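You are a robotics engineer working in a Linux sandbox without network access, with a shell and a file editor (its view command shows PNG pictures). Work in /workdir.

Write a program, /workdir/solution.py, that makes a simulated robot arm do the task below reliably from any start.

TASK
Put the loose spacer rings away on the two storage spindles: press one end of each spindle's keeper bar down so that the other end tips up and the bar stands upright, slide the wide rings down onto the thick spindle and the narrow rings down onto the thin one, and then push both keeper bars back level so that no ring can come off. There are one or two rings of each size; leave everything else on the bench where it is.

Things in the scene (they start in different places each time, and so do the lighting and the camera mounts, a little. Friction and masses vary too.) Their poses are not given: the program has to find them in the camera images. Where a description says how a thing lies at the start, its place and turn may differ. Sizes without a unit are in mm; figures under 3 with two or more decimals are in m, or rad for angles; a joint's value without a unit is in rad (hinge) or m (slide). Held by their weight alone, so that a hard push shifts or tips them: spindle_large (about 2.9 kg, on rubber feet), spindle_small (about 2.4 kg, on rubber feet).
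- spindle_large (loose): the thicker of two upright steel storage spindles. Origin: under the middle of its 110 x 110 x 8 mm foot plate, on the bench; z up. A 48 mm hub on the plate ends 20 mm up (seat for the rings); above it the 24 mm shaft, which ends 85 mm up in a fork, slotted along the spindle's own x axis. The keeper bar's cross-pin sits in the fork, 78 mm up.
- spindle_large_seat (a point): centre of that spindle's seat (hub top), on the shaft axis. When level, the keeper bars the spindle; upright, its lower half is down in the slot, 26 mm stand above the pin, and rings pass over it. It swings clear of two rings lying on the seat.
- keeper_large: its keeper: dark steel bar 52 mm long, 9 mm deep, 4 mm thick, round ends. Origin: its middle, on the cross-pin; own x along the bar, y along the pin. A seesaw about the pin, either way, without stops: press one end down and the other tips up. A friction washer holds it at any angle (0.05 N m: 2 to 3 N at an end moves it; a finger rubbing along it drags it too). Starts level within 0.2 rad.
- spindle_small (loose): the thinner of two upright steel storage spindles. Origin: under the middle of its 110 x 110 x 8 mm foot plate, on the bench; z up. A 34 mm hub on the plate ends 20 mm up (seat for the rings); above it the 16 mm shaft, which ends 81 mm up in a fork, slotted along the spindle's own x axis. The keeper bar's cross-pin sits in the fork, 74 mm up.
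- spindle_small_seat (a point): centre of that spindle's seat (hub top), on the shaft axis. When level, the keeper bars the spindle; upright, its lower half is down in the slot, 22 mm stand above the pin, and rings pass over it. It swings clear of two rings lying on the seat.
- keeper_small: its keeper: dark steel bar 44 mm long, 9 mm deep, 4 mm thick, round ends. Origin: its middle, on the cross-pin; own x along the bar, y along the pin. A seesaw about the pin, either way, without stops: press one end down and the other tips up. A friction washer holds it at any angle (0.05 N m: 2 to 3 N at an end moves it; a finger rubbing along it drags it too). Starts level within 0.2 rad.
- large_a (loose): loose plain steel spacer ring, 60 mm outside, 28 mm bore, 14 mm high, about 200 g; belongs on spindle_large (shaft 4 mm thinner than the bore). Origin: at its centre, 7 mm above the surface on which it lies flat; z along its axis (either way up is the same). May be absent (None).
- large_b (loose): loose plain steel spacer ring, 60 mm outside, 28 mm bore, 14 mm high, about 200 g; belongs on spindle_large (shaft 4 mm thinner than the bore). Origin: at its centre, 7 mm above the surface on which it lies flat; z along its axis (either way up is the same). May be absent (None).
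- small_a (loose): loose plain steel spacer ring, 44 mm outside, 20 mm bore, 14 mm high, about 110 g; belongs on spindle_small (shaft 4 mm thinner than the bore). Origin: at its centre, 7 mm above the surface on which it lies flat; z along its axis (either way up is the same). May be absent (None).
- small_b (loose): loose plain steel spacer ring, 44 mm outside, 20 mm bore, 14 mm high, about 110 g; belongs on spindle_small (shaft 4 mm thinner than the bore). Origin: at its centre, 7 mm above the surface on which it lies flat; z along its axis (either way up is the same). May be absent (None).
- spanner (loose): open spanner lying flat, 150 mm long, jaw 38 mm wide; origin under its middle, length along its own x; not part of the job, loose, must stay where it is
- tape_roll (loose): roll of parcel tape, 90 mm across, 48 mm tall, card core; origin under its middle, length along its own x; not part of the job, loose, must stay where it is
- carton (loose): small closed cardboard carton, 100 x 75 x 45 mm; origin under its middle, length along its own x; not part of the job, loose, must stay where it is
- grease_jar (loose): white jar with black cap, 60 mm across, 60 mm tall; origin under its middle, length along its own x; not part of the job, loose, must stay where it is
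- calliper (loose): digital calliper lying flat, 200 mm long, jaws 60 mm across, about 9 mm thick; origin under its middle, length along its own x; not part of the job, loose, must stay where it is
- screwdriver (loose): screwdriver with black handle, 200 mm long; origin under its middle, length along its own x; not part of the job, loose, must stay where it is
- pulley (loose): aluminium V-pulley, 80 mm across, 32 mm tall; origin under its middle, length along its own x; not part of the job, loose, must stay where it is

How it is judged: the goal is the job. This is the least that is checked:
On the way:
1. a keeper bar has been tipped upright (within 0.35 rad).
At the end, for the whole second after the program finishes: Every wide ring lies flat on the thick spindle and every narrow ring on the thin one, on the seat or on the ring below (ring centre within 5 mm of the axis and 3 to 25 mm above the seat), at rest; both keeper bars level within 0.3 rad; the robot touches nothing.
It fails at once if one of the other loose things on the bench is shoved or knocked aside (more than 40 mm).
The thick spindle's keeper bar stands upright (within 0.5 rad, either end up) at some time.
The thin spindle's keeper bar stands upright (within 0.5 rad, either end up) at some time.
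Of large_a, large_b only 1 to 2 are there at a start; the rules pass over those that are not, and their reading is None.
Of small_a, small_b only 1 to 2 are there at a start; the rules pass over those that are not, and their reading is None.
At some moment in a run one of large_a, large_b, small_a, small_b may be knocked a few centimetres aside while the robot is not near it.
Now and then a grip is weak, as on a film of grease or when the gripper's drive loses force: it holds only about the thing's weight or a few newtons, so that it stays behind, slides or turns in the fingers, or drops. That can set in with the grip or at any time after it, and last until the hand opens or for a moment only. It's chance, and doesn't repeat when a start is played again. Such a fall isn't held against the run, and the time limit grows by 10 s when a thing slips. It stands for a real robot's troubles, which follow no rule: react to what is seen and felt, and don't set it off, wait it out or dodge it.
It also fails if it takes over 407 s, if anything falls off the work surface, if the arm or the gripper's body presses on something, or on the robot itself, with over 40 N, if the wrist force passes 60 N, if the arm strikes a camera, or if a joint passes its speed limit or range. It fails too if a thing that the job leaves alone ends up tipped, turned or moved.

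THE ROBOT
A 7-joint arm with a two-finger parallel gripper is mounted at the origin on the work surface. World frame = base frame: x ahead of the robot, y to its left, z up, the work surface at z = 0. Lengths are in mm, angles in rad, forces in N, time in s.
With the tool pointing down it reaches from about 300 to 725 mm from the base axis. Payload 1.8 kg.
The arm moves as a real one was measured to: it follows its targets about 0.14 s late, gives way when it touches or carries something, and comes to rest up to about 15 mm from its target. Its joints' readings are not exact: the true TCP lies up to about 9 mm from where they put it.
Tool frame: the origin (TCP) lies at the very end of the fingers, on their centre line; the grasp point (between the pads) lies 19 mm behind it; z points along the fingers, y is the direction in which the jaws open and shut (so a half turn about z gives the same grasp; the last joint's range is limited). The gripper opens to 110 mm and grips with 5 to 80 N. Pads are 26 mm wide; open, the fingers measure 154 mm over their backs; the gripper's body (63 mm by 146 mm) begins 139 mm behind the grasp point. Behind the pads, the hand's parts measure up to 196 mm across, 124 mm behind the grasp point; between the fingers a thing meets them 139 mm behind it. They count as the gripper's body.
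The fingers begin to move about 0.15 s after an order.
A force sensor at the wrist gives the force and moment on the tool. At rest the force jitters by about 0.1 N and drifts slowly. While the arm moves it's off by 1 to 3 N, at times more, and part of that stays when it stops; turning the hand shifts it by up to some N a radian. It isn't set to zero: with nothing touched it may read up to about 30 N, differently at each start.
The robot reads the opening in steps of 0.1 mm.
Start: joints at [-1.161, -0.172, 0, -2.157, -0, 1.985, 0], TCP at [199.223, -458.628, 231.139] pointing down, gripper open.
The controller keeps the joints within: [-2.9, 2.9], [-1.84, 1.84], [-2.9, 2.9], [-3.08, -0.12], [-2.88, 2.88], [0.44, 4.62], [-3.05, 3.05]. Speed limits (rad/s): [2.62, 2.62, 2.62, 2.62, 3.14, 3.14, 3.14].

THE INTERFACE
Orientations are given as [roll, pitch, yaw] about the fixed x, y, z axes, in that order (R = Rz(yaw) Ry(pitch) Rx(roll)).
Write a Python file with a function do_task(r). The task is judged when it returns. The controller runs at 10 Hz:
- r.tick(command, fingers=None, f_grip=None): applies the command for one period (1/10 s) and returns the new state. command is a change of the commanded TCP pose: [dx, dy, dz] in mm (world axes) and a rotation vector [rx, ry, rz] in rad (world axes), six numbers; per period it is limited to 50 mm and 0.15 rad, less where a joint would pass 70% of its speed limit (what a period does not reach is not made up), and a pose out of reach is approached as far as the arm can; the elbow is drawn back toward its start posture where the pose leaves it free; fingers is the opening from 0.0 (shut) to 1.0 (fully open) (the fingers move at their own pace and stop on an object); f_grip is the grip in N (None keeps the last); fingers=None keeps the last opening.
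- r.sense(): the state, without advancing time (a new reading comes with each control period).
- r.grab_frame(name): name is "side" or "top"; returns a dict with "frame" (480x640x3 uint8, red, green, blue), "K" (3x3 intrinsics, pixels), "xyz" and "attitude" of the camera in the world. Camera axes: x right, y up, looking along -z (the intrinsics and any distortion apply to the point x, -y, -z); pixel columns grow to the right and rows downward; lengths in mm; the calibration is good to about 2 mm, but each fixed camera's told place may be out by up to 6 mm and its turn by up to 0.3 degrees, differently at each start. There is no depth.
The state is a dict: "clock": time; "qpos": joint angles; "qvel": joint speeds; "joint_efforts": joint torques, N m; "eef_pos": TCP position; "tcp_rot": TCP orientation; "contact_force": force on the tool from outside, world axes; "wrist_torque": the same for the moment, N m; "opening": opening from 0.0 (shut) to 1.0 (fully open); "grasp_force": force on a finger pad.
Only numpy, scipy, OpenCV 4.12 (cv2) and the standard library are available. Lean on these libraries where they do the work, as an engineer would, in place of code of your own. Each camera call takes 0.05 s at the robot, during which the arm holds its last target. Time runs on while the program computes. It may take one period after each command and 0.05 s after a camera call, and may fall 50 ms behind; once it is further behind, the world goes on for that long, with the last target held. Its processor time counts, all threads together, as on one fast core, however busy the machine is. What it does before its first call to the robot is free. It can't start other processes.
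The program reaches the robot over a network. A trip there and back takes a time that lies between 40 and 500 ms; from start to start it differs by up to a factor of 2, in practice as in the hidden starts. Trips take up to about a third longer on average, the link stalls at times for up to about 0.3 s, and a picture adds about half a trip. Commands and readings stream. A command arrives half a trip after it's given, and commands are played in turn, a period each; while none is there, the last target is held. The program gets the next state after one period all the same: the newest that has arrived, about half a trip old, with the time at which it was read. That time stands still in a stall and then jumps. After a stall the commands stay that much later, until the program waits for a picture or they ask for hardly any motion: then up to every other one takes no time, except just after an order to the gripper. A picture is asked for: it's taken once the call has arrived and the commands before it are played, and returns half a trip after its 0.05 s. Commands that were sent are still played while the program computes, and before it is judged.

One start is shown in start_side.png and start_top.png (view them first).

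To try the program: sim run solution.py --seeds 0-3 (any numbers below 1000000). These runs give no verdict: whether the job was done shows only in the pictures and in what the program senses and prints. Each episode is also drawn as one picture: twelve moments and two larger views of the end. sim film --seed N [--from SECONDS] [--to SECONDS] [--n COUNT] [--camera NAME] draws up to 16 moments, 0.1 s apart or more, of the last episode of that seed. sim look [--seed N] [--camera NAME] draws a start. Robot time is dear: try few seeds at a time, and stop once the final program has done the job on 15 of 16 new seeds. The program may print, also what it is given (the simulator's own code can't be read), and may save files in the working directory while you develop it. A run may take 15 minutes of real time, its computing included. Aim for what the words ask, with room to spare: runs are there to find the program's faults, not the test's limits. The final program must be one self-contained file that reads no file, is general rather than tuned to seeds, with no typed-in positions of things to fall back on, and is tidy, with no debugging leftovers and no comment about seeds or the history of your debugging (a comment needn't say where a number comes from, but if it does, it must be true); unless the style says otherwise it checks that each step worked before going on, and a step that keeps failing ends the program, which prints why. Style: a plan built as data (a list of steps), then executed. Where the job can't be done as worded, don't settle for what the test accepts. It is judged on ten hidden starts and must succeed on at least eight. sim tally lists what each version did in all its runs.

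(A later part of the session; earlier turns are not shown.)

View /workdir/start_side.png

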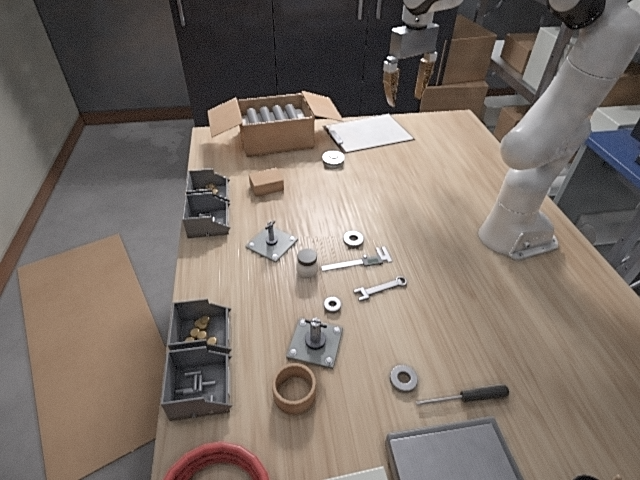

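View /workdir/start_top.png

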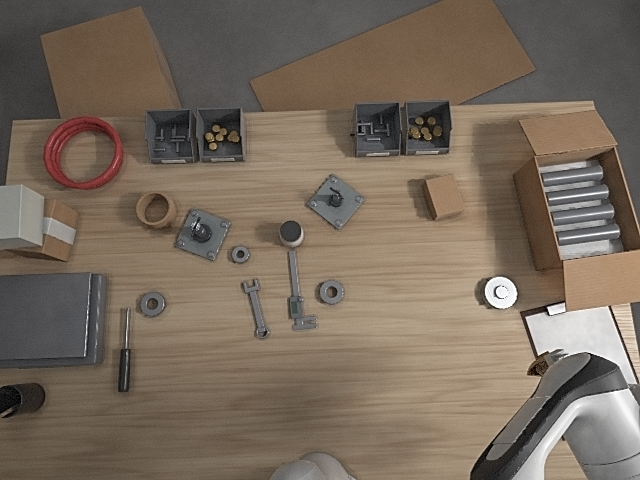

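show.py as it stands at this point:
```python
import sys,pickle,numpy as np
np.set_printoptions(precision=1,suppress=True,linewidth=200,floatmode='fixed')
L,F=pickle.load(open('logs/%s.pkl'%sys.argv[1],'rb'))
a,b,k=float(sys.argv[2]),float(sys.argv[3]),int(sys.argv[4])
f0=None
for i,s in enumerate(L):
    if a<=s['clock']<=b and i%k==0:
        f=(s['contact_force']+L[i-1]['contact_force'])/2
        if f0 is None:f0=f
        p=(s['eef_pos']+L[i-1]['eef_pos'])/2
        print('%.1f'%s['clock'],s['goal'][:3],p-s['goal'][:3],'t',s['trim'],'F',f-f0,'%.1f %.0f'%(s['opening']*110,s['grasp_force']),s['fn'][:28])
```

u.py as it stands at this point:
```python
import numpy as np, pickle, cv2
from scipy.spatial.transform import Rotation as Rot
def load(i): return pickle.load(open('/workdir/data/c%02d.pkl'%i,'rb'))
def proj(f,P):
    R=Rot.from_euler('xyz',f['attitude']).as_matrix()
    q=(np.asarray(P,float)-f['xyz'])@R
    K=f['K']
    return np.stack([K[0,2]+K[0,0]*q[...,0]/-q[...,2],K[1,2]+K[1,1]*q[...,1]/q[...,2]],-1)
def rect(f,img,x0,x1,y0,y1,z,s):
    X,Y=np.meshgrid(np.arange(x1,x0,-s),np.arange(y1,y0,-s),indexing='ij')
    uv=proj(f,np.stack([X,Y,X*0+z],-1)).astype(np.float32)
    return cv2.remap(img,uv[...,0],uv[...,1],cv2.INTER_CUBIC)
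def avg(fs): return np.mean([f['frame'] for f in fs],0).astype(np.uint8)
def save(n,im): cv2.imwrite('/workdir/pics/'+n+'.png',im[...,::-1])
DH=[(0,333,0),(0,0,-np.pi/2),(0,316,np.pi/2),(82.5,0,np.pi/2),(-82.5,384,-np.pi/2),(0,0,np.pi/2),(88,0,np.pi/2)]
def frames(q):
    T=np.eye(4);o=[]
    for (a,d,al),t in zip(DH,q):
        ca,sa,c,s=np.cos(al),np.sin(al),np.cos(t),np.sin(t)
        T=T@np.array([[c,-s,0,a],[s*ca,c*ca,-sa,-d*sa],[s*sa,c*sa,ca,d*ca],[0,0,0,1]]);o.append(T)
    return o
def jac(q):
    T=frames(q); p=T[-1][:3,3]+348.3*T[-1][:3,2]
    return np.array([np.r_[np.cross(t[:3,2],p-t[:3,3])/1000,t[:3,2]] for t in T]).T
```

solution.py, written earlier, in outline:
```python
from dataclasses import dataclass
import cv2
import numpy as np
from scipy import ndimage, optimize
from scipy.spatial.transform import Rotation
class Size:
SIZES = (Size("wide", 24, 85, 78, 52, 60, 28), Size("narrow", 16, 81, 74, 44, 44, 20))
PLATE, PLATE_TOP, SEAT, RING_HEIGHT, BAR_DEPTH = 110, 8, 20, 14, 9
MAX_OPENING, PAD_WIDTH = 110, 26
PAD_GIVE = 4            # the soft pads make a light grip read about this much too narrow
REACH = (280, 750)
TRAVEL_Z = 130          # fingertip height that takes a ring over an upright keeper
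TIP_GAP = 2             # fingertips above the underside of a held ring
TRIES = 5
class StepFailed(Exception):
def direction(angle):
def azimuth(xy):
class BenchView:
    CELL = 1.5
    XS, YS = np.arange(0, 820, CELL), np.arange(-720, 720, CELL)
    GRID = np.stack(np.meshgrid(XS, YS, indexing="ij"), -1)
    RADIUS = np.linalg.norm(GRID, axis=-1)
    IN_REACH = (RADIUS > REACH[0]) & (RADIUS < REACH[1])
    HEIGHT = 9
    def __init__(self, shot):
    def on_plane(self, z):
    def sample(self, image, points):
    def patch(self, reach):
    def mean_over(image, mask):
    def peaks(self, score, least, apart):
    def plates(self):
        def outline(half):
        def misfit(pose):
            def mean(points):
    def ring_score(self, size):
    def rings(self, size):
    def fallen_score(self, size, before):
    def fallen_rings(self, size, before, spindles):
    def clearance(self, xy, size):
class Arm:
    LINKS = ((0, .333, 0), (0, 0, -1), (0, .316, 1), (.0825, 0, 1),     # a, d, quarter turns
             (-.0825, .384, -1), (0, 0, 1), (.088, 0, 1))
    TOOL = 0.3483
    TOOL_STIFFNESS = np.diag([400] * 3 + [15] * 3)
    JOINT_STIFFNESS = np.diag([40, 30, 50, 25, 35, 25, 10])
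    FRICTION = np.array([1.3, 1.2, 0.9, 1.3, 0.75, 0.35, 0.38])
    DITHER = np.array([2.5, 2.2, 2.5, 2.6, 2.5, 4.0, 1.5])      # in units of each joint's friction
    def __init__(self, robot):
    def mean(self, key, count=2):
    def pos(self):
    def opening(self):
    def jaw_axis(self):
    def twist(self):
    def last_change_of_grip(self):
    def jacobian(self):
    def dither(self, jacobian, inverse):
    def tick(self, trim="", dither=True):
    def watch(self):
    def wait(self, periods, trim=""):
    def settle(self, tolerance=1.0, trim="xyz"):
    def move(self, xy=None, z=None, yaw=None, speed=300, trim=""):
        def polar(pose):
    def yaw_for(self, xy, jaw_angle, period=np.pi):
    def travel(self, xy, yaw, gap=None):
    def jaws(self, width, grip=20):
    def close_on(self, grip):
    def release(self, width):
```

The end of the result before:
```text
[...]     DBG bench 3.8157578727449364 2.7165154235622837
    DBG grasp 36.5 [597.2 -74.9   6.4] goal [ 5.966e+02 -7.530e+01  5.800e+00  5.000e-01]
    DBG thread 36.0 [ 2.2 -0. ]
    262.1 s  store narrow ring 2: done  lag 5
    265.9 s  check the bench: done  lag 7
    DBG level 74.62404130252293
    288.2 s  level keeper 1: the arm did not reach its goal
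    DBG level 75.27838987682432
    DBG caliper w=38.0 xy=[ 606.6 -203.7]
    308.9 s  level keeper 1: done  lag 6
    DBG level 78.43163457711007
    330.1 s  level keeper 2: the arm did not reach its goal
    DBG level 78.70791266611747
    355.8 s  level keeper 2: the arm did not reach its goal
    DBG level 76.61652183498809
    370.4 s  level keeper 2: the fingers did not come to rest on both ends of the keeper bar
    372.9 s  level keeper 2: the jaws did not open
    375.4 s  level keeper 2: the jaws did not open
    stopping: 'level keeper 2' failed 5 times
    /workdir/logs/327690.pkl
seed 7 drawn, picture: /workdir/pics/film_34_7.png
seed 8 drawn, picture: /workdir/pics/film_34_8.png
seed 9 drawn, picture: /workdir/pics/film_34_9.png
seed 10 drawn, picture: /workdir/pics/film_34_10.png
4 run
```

```bash
cd /workdir; python3 show.py 327690 280 289 3 | cut -c1-135; echo; python3 show.py 327690 322 331 3 | cut -c1-135;echo; python3 show.py 327690 367 375 3 | cut -c1-135; python3 -c "
from u import *
import solution as S
ims=[]
for n,ks in (('301250',(2,3,4)),('287680',(2,3,4,7)),('327690',(2,4))):
  L,F=pickle.load(open('logs/%s.pkl'%n,'rb')); v0=S.BenchView(F[0][2]); sp=[p for p,a in v0.plates()]
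  for k in ks:
    f=F[k][2]; v=S.BenchView(f); im=f['frame'].copy()
    for z,c in zip(S.SIZES,((255,0,0),(0,0,255))):
      sc=v.fallen_score(z,v0); fr=v.fallen_rings(z,v0,sp)
      print(n,k,z.name,[p for p in v.rings(z)],[(p,round(float(v.sample(sc,[p])[0]),2)) for p in fr[:5]])
      for p in fr: cv2.circle(im,tuple(proj(f,[*p,19]).astype(int).tolist()),1,c,-1)
    ims.append(cv2.resize(im[130:480,140:640],None,fx=1.33,fy=1.33,interpolation=cv2.INTER_CUBIC))
save('m',np.vstack([np.hstack(ims[i:i+3]) for i in (0,3,6)]))"
```

View /workdir/pics/m.png

```text
280.1 [ 606.0 -204.7   61.2] [-1.0  1.7 21.3] t [ 0.7 -0.3  4.3] F [0.0 0.0 0.0] 23.0 2 lower<press_both_ends<level_
280.4 [ 606.0 -204.7   55.8] [ 0.6  3.6 23.9] t [ 0.7 -0.3  4.3] F [-0.0 -0.0  2.7] 23.1 7 lower<press_both_ends<level_
280.7 [ 606.0 -204.7   50.4] [ 0.9  3.8 27.9] t [ 0.7 -0.3  4.3] F [-1.0  0.1  5.1] 23.1 7 lower<press_both_ends<level_
281.0 [ 606.0 -204.7   78.6] [ 1.1  3.8 -1.1] t [ 0.7 -0.3  4.3] F [-1.6  0.4  8.0] 23.1 8 move<level_keeper<execute
281.3 [ 606.0 -204.7   90.0] [  0.7   2.5 -14.1] t [ 0.7 -0.3  4.3] F [-2.3 -0.4 10.0] 23.3 17 move<level_keeper<execute
281.6 [ 606.0 -204.7   90.0] [ -0.2   0.5 -11.8] t [ 0.7 -0.3  4.3] F [-0.9 -3.1 -4.5] 23.1 8 wait<level_keeper<execute
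281.9 [ 606.0 -204.7   90.0] [-0.4  0.0 -7.9] t [ 0.7 -0.3  4.3] F [ 0.9 -1.9 -7.6] 23.0 6 wait<level_keeper<execute
282.2 [ 606.0 -204.7   90.0] [-0.2  0.2 -7.2] t [ 0.7 -0.3  4.3] F [ 0.2 -1.9 -7.5] 23.0 6 release<level_keeper<execute
282.5 [ 606.0 -204.7   90.0] [-0.0  0.7 -6.9] t [ 0.7 -0.3  4.3] F [ 2.4  0.1 -7.7] 27.7 6 release<level_keeper<execute
282.8 [ 606.0 -204.6   87.8] [ 8.4 16.8 -3.8] t [ 0.7 -0.3  4.3] F [ 4.6  3.1 -8.7] 63.9 6 move<caliper<level_keeper
283.1 [ 606.4 -203.9   69.2] [ 8.3 16.2 14.7] t [ 0.7 -0.3  4.3] F [ 3.4  3.5 -8.0] 64.0 6 move<caliper<level_keeper
283.4 [ 606.5 -203.8   67.0] [ 8.1 16.2 16.1] t [-2.2 -6.0  4.3] F [ 3.9  3.0 -5.2] 64.0 7 settle<caliper<level_keeper
283.7 [ 606.5 -203.8   67.0] [ 7.8 15.1 10.6] t [ -6.0 -12.0   4.3] F [ 1.6  0.0 -1.2] 64.0 7 settle<caliper<level_keeper
284.0 [ 606.5 -203.8   67.0] [ 6.5 11.7  7.3] t [ -6.5 -12.0   4.3] F [ 3.4  5.0 -0.8] 64.0 6 settle<caliper<level_keeper
284.3 [ 606.5 -203.8   67.0] [ 6.2 11.1  7.2] t [ -8.1 -12.0   4.3] F [ 3.9  6.0 -1.6] 63.9 6 settle<caliper<level_keeper
284.6 [ 606.5 -203.8   67.0] [ 6.0 11.1  7.1] t [-10.8 -12.0  -0.9] F [ 3.5  5.8 -1.5] 63.9 6 settle<caliper<level_keeper
284.9 [ 606.5 -203.8   67.0] [ 5.8 11.1  6.9] t [-12.0 -12.0  -2.3] F [ 4.1  5.7 -0.6] 63.9 6 settle<caliper<level_keeper
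285.2 [ 606.5 -203.8   67.0] [ 5.6 11.2  5.3] t [-12.0 -12.0  -3.2] F [ 5.2  6.0 -0.1] 63.9 6 settle<caliper<level_keeper
285.5 [ 606.5 -203.8   67.0] [ 5.5 11.3  4.4] t [-12.0 -12.0  -4.9] F [5.1 5.9 0.4] 63.9 6 settle<caliper<level_keeper
285.8 [ 606.5 -203.8   67.0] [ 5.5 11.4  3.9] t [-12.0 -12.0  -6.1] F [5.2 5.5 0.2] 63.9 6 settle<caliper<level_keeper
286.1 [ 606.5 -203.8   67.0] [ 5.5 11.5  3.2] t [-12.0 -12.0  -6.8] F [5.0 6.2 0.5] 63.9 6 settle<caliper<level_keeper
286.4 [ 606.5 -203.8   67.0] [ 5.7 11.6  2.5] t [-12.0 -12.0  -7.5] F [5.0 6.2 0.7] 63.9 6 settle<caliper<level_keeper
286.7 [ 606.5 -203.8   67.0] [ 5.8 11.7  2.0] t [-12.0 -12.0  -8.2] F [5.5 6.2 1.4] 63.9 6 settle<caliper<level_keeper
287.0 [ 606.5 -203.8   67.0] [ 5.8 11.8  1.5] t [-12.0 -12.0  -8.5] F [5.2 5.9 0.8] 63.9 6 settle<caliper<level_keeper
287.3 [ 606.5 -203.8   67.0] [ 5.9 11.9  1.1] t [-12.0 -12.0  -8.8] F [5.0 6.2 1.1] 63.9 6 settle<caliper<level_keeper
287.6 [ 606.5 -203.8   67.0] [ 6.0 11.9  0.8] t [-12.0 -12.0  -9.0] F [5.2 6.0 1.4] 63.9 6 settle<caliper<level_keeper
287.9 [ 606.5 -203.8   67.0] [ 5.8 11.9  0.8] t [-12.0 -12.0  -9.2] F [4.8 6.1 0.9] 63.9 6 settle<caliper<level_keeper
288.2 [ 606.5 -203.8   67.0] [ 6.0 12.0  0.5] t [-12.0 -12.0  -9.3] F [4.2 6.3 1.7] 63.9 5 settle<caliper<level_keeper
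288.5 [ 612.5 -191.8   67.5] [ 0.1  0.1 -0.3] t [-12.0 -12.0  -9.3] F [4.3 6.0 1.0] 63.9 6 release<recover<execute
288.8 [ 612.5 -191.8   67.5] [ 0.7  1.1 -0.4] t [-12.0 -12.0  -9.3] F [5.0 4.8 1.2] 65.5 6 release<recover<execute

322.1 [542.8  66.1  62.8] [-1.4  2.8 20.5] t [0.1 0.5 3.3] F [0.0 0.0 0.0] 31.1 6 lower<press_both_ends<level_
322.4 [542.8  66.1  57.4] [-1.4  3.0 24.6] t [0.1 0.5 3.3] F [-0.4  0.1  3.6] 31.1 7 lower<press_both_ends<level_
322.7 [542.8  66.1  52.0] [-1.2  3.2 28.8] t [0.1 0.5 3.3] F [-0.8 -0.2  6.2] 31.1 8 lower<press_both_ends<level_
323.0 [542.8  66.1  91.4] [  0.5   1.1 -12.3] t [0.1 0.5 3.3] F [-1.6 -0.5  8.3] 31.3 19 move<level_keeper<execute
323.3 [542.8  66.1  93.4] [  0.6   1.2 -14.0] t [0.1 0.5 3.3] F [-0.7 -1.6  3.7] 31.3 16 wait<level_keeper<execute
323.6 [542.8  66.1  93.4] [ 1.1 -0.0 -8.4] t [0.1 0.5 3.3] F [ 2.7 -1.1 -8.4] 31.1 7 wait<level_keeper<execute
323.9 [542.8  66.1  93.4] [ 0.8  0.4 -6.6] t [0.1 0.5 3.3] F [ 3.0 -1.2 -7.9] 30.9 6 release<level_keeper<execute
324.2 [542.8  66.1  93.4] [ 0.7  0.7 -6.0] t [0.1 0.5 3.3] F [ 2.6 -1.1 -8.2] 30.9 6 release<level_keeper<execute
324.5 [542.8  66.1  93.4] [-1.2  4.1 -5.9] t [0.1 0.5 3.3] F [ 0.6  4.3 -7.3] 59.0 7 release<level_keeper<execute
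324.8 [542.6  66.4  85.5] [-6.4 14.0  2.2] t [0.1 0.5 3.3] F [-0.1  4.3 -7.3] 71.9 6 move<caliper<level_keeper
325.1 [542.3  67.0  70.4] [-6.3 13.5 17.4] t [0.1 0.5 3.3] F [ 0.5  4.6 -7.7] 71.9 6 move<caliper<level_keeper
325.4 [542.3  67.0  70.4] [-6.2 13.5 15.6] t [ 3.8 -7.3  3.3] F [-0.1  3.6 -4.4] 71.9 6 settle<caliper<level_keeper
325.7 [542.3  67.0  70.4] [-5.7 12.9  6.6] t [  5.4 -11.2   3.3] F [ 0.3  3.8 -2.3] 71.9 6 settle<caliper<level_keeper
326.0 [542.3  67.0  70.4] [-5.1 11.9  4.4] t [  5.7 -12.0   3.3] F [-2.2  6.4 -2.3] 71.9 6 settle<caliper<level_keeper
326.3 [542.3  67.0  70.4] [-4.9 11.6  3.9] t [  7.0 -12.0   3.3] F [-2.9  6.9 -2.0] 71.8 6 settle<caliper<level_keeper
326.6 [542.3  67.0  70.4] [-4.8 11.6  3.6] t [  8.9 -12.0   0.6] F [-2.5  7.3 -2.2] 71.9 6 settle<caliper<level_keeper
326.9 [542.3  67.0  70.4] [-4.6 11.8  3.3] t [ 10.0 -12.0  -0.0] F [-2.7  7.5 -2.1] 71.8 6 settle<caliper<level_keeper
327.2 [542.3  67.0  70.4] [-4.3 11.9  2.5] t [ 10.9 -12.0  -0.1] F [-3.2  7.0 -1.3] 71.9 6 settle<caliper<level_keeper
327.5 [542.3  67.0  70.4] [-4.0 12.1  1.7] t [ 12.0 -12.0  -0.6] F [-3.4  7.7 -0.7] 71.8 6 settle<caliper<level_keeper
327.8 [542.3  67.0  70.4] [-3.8 12.3  1.3] t [ 12.0 -12.0  -1.2] F [-3.9  7.2 -0.6] 71.8 6 settle<caliper<level_keeper
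328.1 [542.3  67.0  70.4] [-3.5 12.5  0.9] t [ 12.0 -12.0  -1.2] F [-4.3  7.3 -0.8] 71.8 6 settle<caliper<level_keeper
328.4 [542.3  67.0  70.4] [-3.4 12.6  0.5] t [ 12.0 -12.0  -1.2] F [-3.7  7.8 -0.3] 71.8 6 settle<caliper<level_keeper
328.7 [542.3  67.0  70.4] [-3.4 12.7  0.2] t [ 12.0 -12.0  -1.3] F [-3.9  7.6 -0.5] 71.8 6 settle<caliper<level_keeper
329.0 [542.3  67.0  70.4] [-3.5 12.6  0.2] t [ 12.0 -12.0  -1.4] F [-4.0  7.3 -0.6] 71.8 6 settle<caliper<level_keeper
329.3 [542.3  67.0  70.4] [-3.4 12.8  0.0] t [ 12.0 -12.0  -1.4] F [-4.1  7.4 -0.4] 71.8 6 settle<caliper<level_keeper
329.6 [542.3  67.0  70.4] [-3.5 12.7  0.0] t [ 12.0 -12.0  -1.3] F [-4.1  7.3 -0.1] 71.8 6 settle<caliper<level_keeper
329.9 [542.3  67.0  70.4] [-3.6 12.6  0.1] t [ 12.0 -12.0  -1.4] F [-4.1  7.3 -0.6] 71.8 6 settle<caliper<level_keeper
330.2 [538.8  79.7  70.4] [-0.1 -0.1  0.1] t [ 12.0 -12.0  -1.4] F [-3.9  6.8 -0.7] 71.8 6 release<recover<execute
330.5 [538.8  79.7  70.4] [ 0.0  0.0 -0.1] t [ 12.0 -12.0  -1.4] F [-3.6  7.2 -0.5] 71.8 6 release<recover<execute
330.8 [538.8  79.7  70.4] [-1.6  3.9 -0.1] t [ 12.0 -12.0  -1.4] F [-4.5  5.7 -0.4] 87.9 5 release<recover<execute

367.1 [542.8  66.1 102.4] [-1.6  3.3  0.2] t [-0.5 -0.2  3.3] F [0.0 0.0 0.0] 30.9 0 settle<press_both_ends<level
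367.4 [542.8  66.1 102.4] [ 0.8 -0.3 -0.1] t [-0.5 -0.2  3.2] F [-0.3  0.3  0.1] 30.9 0 settle<press_both_ends<level
367.7 [542.8  66.1  97.0] [ 1.6 -0.1  5.1] t [-0.5 -0.2  3.2] F [-0.8  0.2 -0.3] 30.9 0 lower<press_both_ends<level_
368.0 [542.8  66.1  91.6] [ 1.9  0.1 10.2] t [-1.8 -0.1  3.2] F [-0.8 -0.0 -0.1] 30.9 0 lower<press_both_ends<level_
368.3 [542.8  66.1  86.2] [ 0.4 -0.1 13.2] t [-1.9 -0.2  3.2] F [-0.2  0.3 -0.2] 30.9 0 lower<press_both_ends<level_
368.6 [542.8  66.1  80.8] [-1.8 -0.3 13.4] t [-0.5  0.0  3.2] F [0.3 0.1 0.3] 30.9 0 lower<press_both_ends<level_
368.9 [542.8  66.1  75.4] [-2.0 -0.2 15.1] t [0.3 0.1 3.2] F [-1.3 -0.3  2.8] 30.9 1 lower<press_both_ends<level_
369.2 [542.8  66.1  70.0] [-1.8 -0.2 18.8] t [0.3 0.1 3.2] F [-0.8  0.4  3.7] 31.1 2 lower<press_both_ends<level_
369.5 [542.8  66.1  64.6] [-1.9  0.8 20.5] t [0.3 0.1 3.2] F [-1.9  0.7  4.6] 31.1 3 lower<press_both_ends<level_
369.8 [542.8  66.1  59.2] [-2.0  3.1 22.8] t [0.3 0.1 3.2] F [-3.4  2.3  7.3] 31.1 9 lower<press_both_ends<level_
370.1 [542.8  66.1  53.8] [-2.1  4.3 26.7] t [0.3 0.1 3.2] F [-3.6  1.1  9.2] 31.2 13 lower<press_both_ends<level_
370.4 [542.8  66.1  48.4] [-1.1  3.1 30.6] t [0.3 0.1 3.2] F [-4.8 -0.1 13.1] 31.3 18 lower<press_both_ends<level_
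370.7 [541.6  69.2  79.0] [ 0.0 -0.1 -0.4] t [0.3 0.1 3.2] F [-4.8  1.1 15.5] 31.3 20 release<recover<execute
371.0 [541.6  69.2  79.0] [ 0.1 -0.1 -0.5] t [0.3 0.1 3.2] F [-4.9  1.0 14.8] 31.3 19 release<recover<execute
371.3 [541.6  69.2  79.0] [ 0.4 -0.3  2.1] t [0.3 0.1 3.2] F [-0.9 -0.5  1.4] 59.7 20 release<recover<execute
371.6 [541.6  69.2  79.0] [ 0.7 -0.4  2.2] t [0.3 0.1 3.2] F [-0.6 -0.1  1.5] 60.9 20 release<recover<execute
371.9 [541.6  69.2  79.0] [ 0.8 -0.3  2.1] t [0.3 0.1 3.2] F [-1.7 -0.9  2.2] 60.9 20 release<recover<execute
372.2 [541.6  69.2  79.0] [ 0.6 -0.5  2.2] t [0.3 0.1 3.2] F [0.4 0.2 1.1] 61.0 20 release<recover<execute
372.5 [541.6  69.2  79.0] [ 0.7 -0.4  2.2] t [0.3 0.1 3.2] F [-0.8 -0.0  1.4] 60.9 20 release<recover<execute
372.8 [541.6  69.2  79.0] [ 0.8 -0.3  2.1] t [0.3 0.1 3.2] F [-1.8 -0.7  2.5] 60.9 20 release<recover<execute
373.1 [542.4  68.8  81.2] [-0.1 -0.1  0.1] t [0.3 0.1 3.2] F [0.1 0.3 1.3] 60.9 20 release<recover<execute
373.4 [542.4  68.8  81.2] [-0.1 -0.1  0.0] t [0.3 0.1 3.2] F [-0.5 -0.2  1.3] 60.9 20 release<recover<execute
373.7 [542.4  68.8  81.2] [ 0.1 -0.0  0.3] t [0.3 0.1 3.2] F [-1.4 -0.3  1.0] 60.9 20 release<recover<execute
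374.0 [542.4  68.8  81.2] [-0.0 -0.1  0.4] t [0.3 0.1 3.2] F [-1.4 -0.1  1.1] 60.9 20 release<recover<execute
374.3 [542.4  68.8  81.2] [ 0.0 -0.1  0.4] t [0.3 0.1 3.2] F [-1.4 -0.4  0.8] 60.9 20 release<recover<execute
374.6 [542.4  68.8  81.2] [ 0.0 -0.0  0.4] t [0.3 0.1 3.2] F [-1.7 -0.6  1.6] 60.9 20 release<recover<execute
374.9 [542.4  68.8  81.2] [-0.0 -0.1  0.4] t [0.3 0.1 3.2] F [-1.0 -0.3  1.0] 60.9 20 release<recover<execute
301250 2 wide [array([400.5, 157.5])] [(array([  21. , -595.5]), 0.29), (array([ 127.5, -687. ]), 0.26), (array([  79.5, -670.5]), 0.22), (array([  99. , -535.5]), 0.22), (array([ 118.5, -420. ]), 0.21)]
301250 2 narrow [array([453. , -40.5])] [(array([453., -42.]), 0.67), (array([ 126. , -685.5]), 0.35), (array([  76.5, -630. ]), 0.27), (array([ 111., -408.]), 0.25), (array([  21. , -595.5]), 0.25)]
301250 3 wide [] [(array([  81. , -664.5]), 0.28), (array([  22.5, -588. ]), 0.27), (array([ 130.5, -675. ]), 0.22), (array([ 115.5, -409.5]), 0.21), (array([ 102. , -529.5]), 0.21)]
301250 3 narrow [array([453. , -40.5])] [(array([453., -42.]), 0.66), (array([  76.5, -624. ]), 0.28), (array([  78. , -661.5]), 0.26), (array([ 129. , -676.5]), 0.26), (array([ 112.5, -405. ]), 0.24)]
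301250 4 wide [] [(array([  25.5, -594. ]), 0.26), (array([  81., -672.]), 0.24), (array([ 132. , -682.5]), 0.23), (array([ 237., -618.]), 0.22), (array([ 109.5, -529.5]), 0.21)]
301250 4 narrow [array([453. , -40.5])] [(array([451.5, -42. ]), 0.69), (array([ 130.5, -687. ]), 0.32), (array([  85.5, -667.5]), 0.28), (array([  78. , -631.5]), 0.27), (array([ 120. , -415.5]), 0.26)]
287680 2 wide [array([ 433.5, -114. ]), array([ 568.5, -243. ])] [(array([ 565.5, -240. ]), 0.87), (array([ 121.5, -690. ]), 0.32), (array([ 235.5, -615. ]), 0.31), (array([  88.5, -540. ]), 0.26), (array([ 105. , -418.5]), 0.23)]
287680 2 narrow [array([507. , 241.5]), array([420. ,  58.5])] [(array([ 240., -618.]), 0.32), (array([ 126., -690.]), 0.3), (array([ 100.5, -411. ]), 0.29), (array([ 151.5, -451.5]), 0.26), (array([  84. , -535.5]), 0.24)]
287680 3 wide [array([ 568.5, -243. ])] [(array([ 565.5, -241.5]), 0.87), (array([ 247.5, -625.5]), 0.31), (array([ 141., -666.]), 0.26), (array([  85.5, -508.5]), 0.25), (array([  79.5, -457.5]), 0.25)]
287680 3 narrow [array([507. , 241.5]), array([420. ,  58.5])] [(array([ 240., -633.]), 0.31), (array([ 123. , -694.5]), 0.3), (array([ 112.5, -423. ]), 0.28), (array([ 151.5, -451.5]), 0.25), (array([  70.5, -451.5]), 0.25)]
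287680 4 wide [array([ 534., -249.])] [(array([ 532.5, -247.5]), 0.71), (array([ 226.5, -585. ]), 0.3), (array([ 246. , -499.5]), 0.28), (array([ 114. , -655.5]), 0.26), (array([ 105. , -406.5]), 0.24)]
287680 4 narrow [array([507. , 241.5]), array([420. ,  58.5])] [(array([ 169.5, -450. ]), 0.3), (array([ 231. , -586.5]), 0.3), (array([  97.5, -393. ]), 0.29), (array([ 124.5, -655.5]), 0.29), (array([ 253.5, -505.5]), 0.28)]
287680 7 wide [] [(array([ 240., -621.]), 0.34), (array([  90. , -547.5]), 0.32), (array([ 124.5, -694.5]), 0.26), (array([  85.5, -499.5]), 0.22), (array([ 234. , -514.5]), 0.21)]
287680 7 narrow [array([622.5, 301.5])] [(array([618., 300.]), 0.71), (array([ 246., -624.]), 0.31), (array([ 129., -696.]), 0.28), (array([ 103.5, -417. ]), 0.26), (array([  84., -543.]), 0.24)]
327690 2 wide [array([436.5,  34.5])] [(array([438.,  33.]), 0.8), (array([ 210. , -607.5]), 0.24), (array([ 133.5, -559.5]), 0.22)]
327690 2 narrow [array([ 483. , -400.5]), array([585. , -94.5])] [(array([585. , -94.5]), 0.72), (array([ 103.5, -679.5]), 0.31), (array([ 207., -615.]), 0.25), (array([ 178.5, -636. ]), 0.23), (array([  42. , -634.5]), 0.23)]
327690 4 wide [] [(array([ 100.5, -673.5]), 0.28), (array([ 214.5, -601.5]), 0.25), (array([  85.5, -415.5]), 0.22)]
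327690 4 narrow [array([585. , -94.5])] [(array([585. , -94.5]), 0.71), (array([ 210., -609.]), 0.29), (array([ 106.5, -678. ]), 0.28), (array([ 238.5, -525. ]), 0.25), (array([  45. , -628.5]), 0.24)]
```

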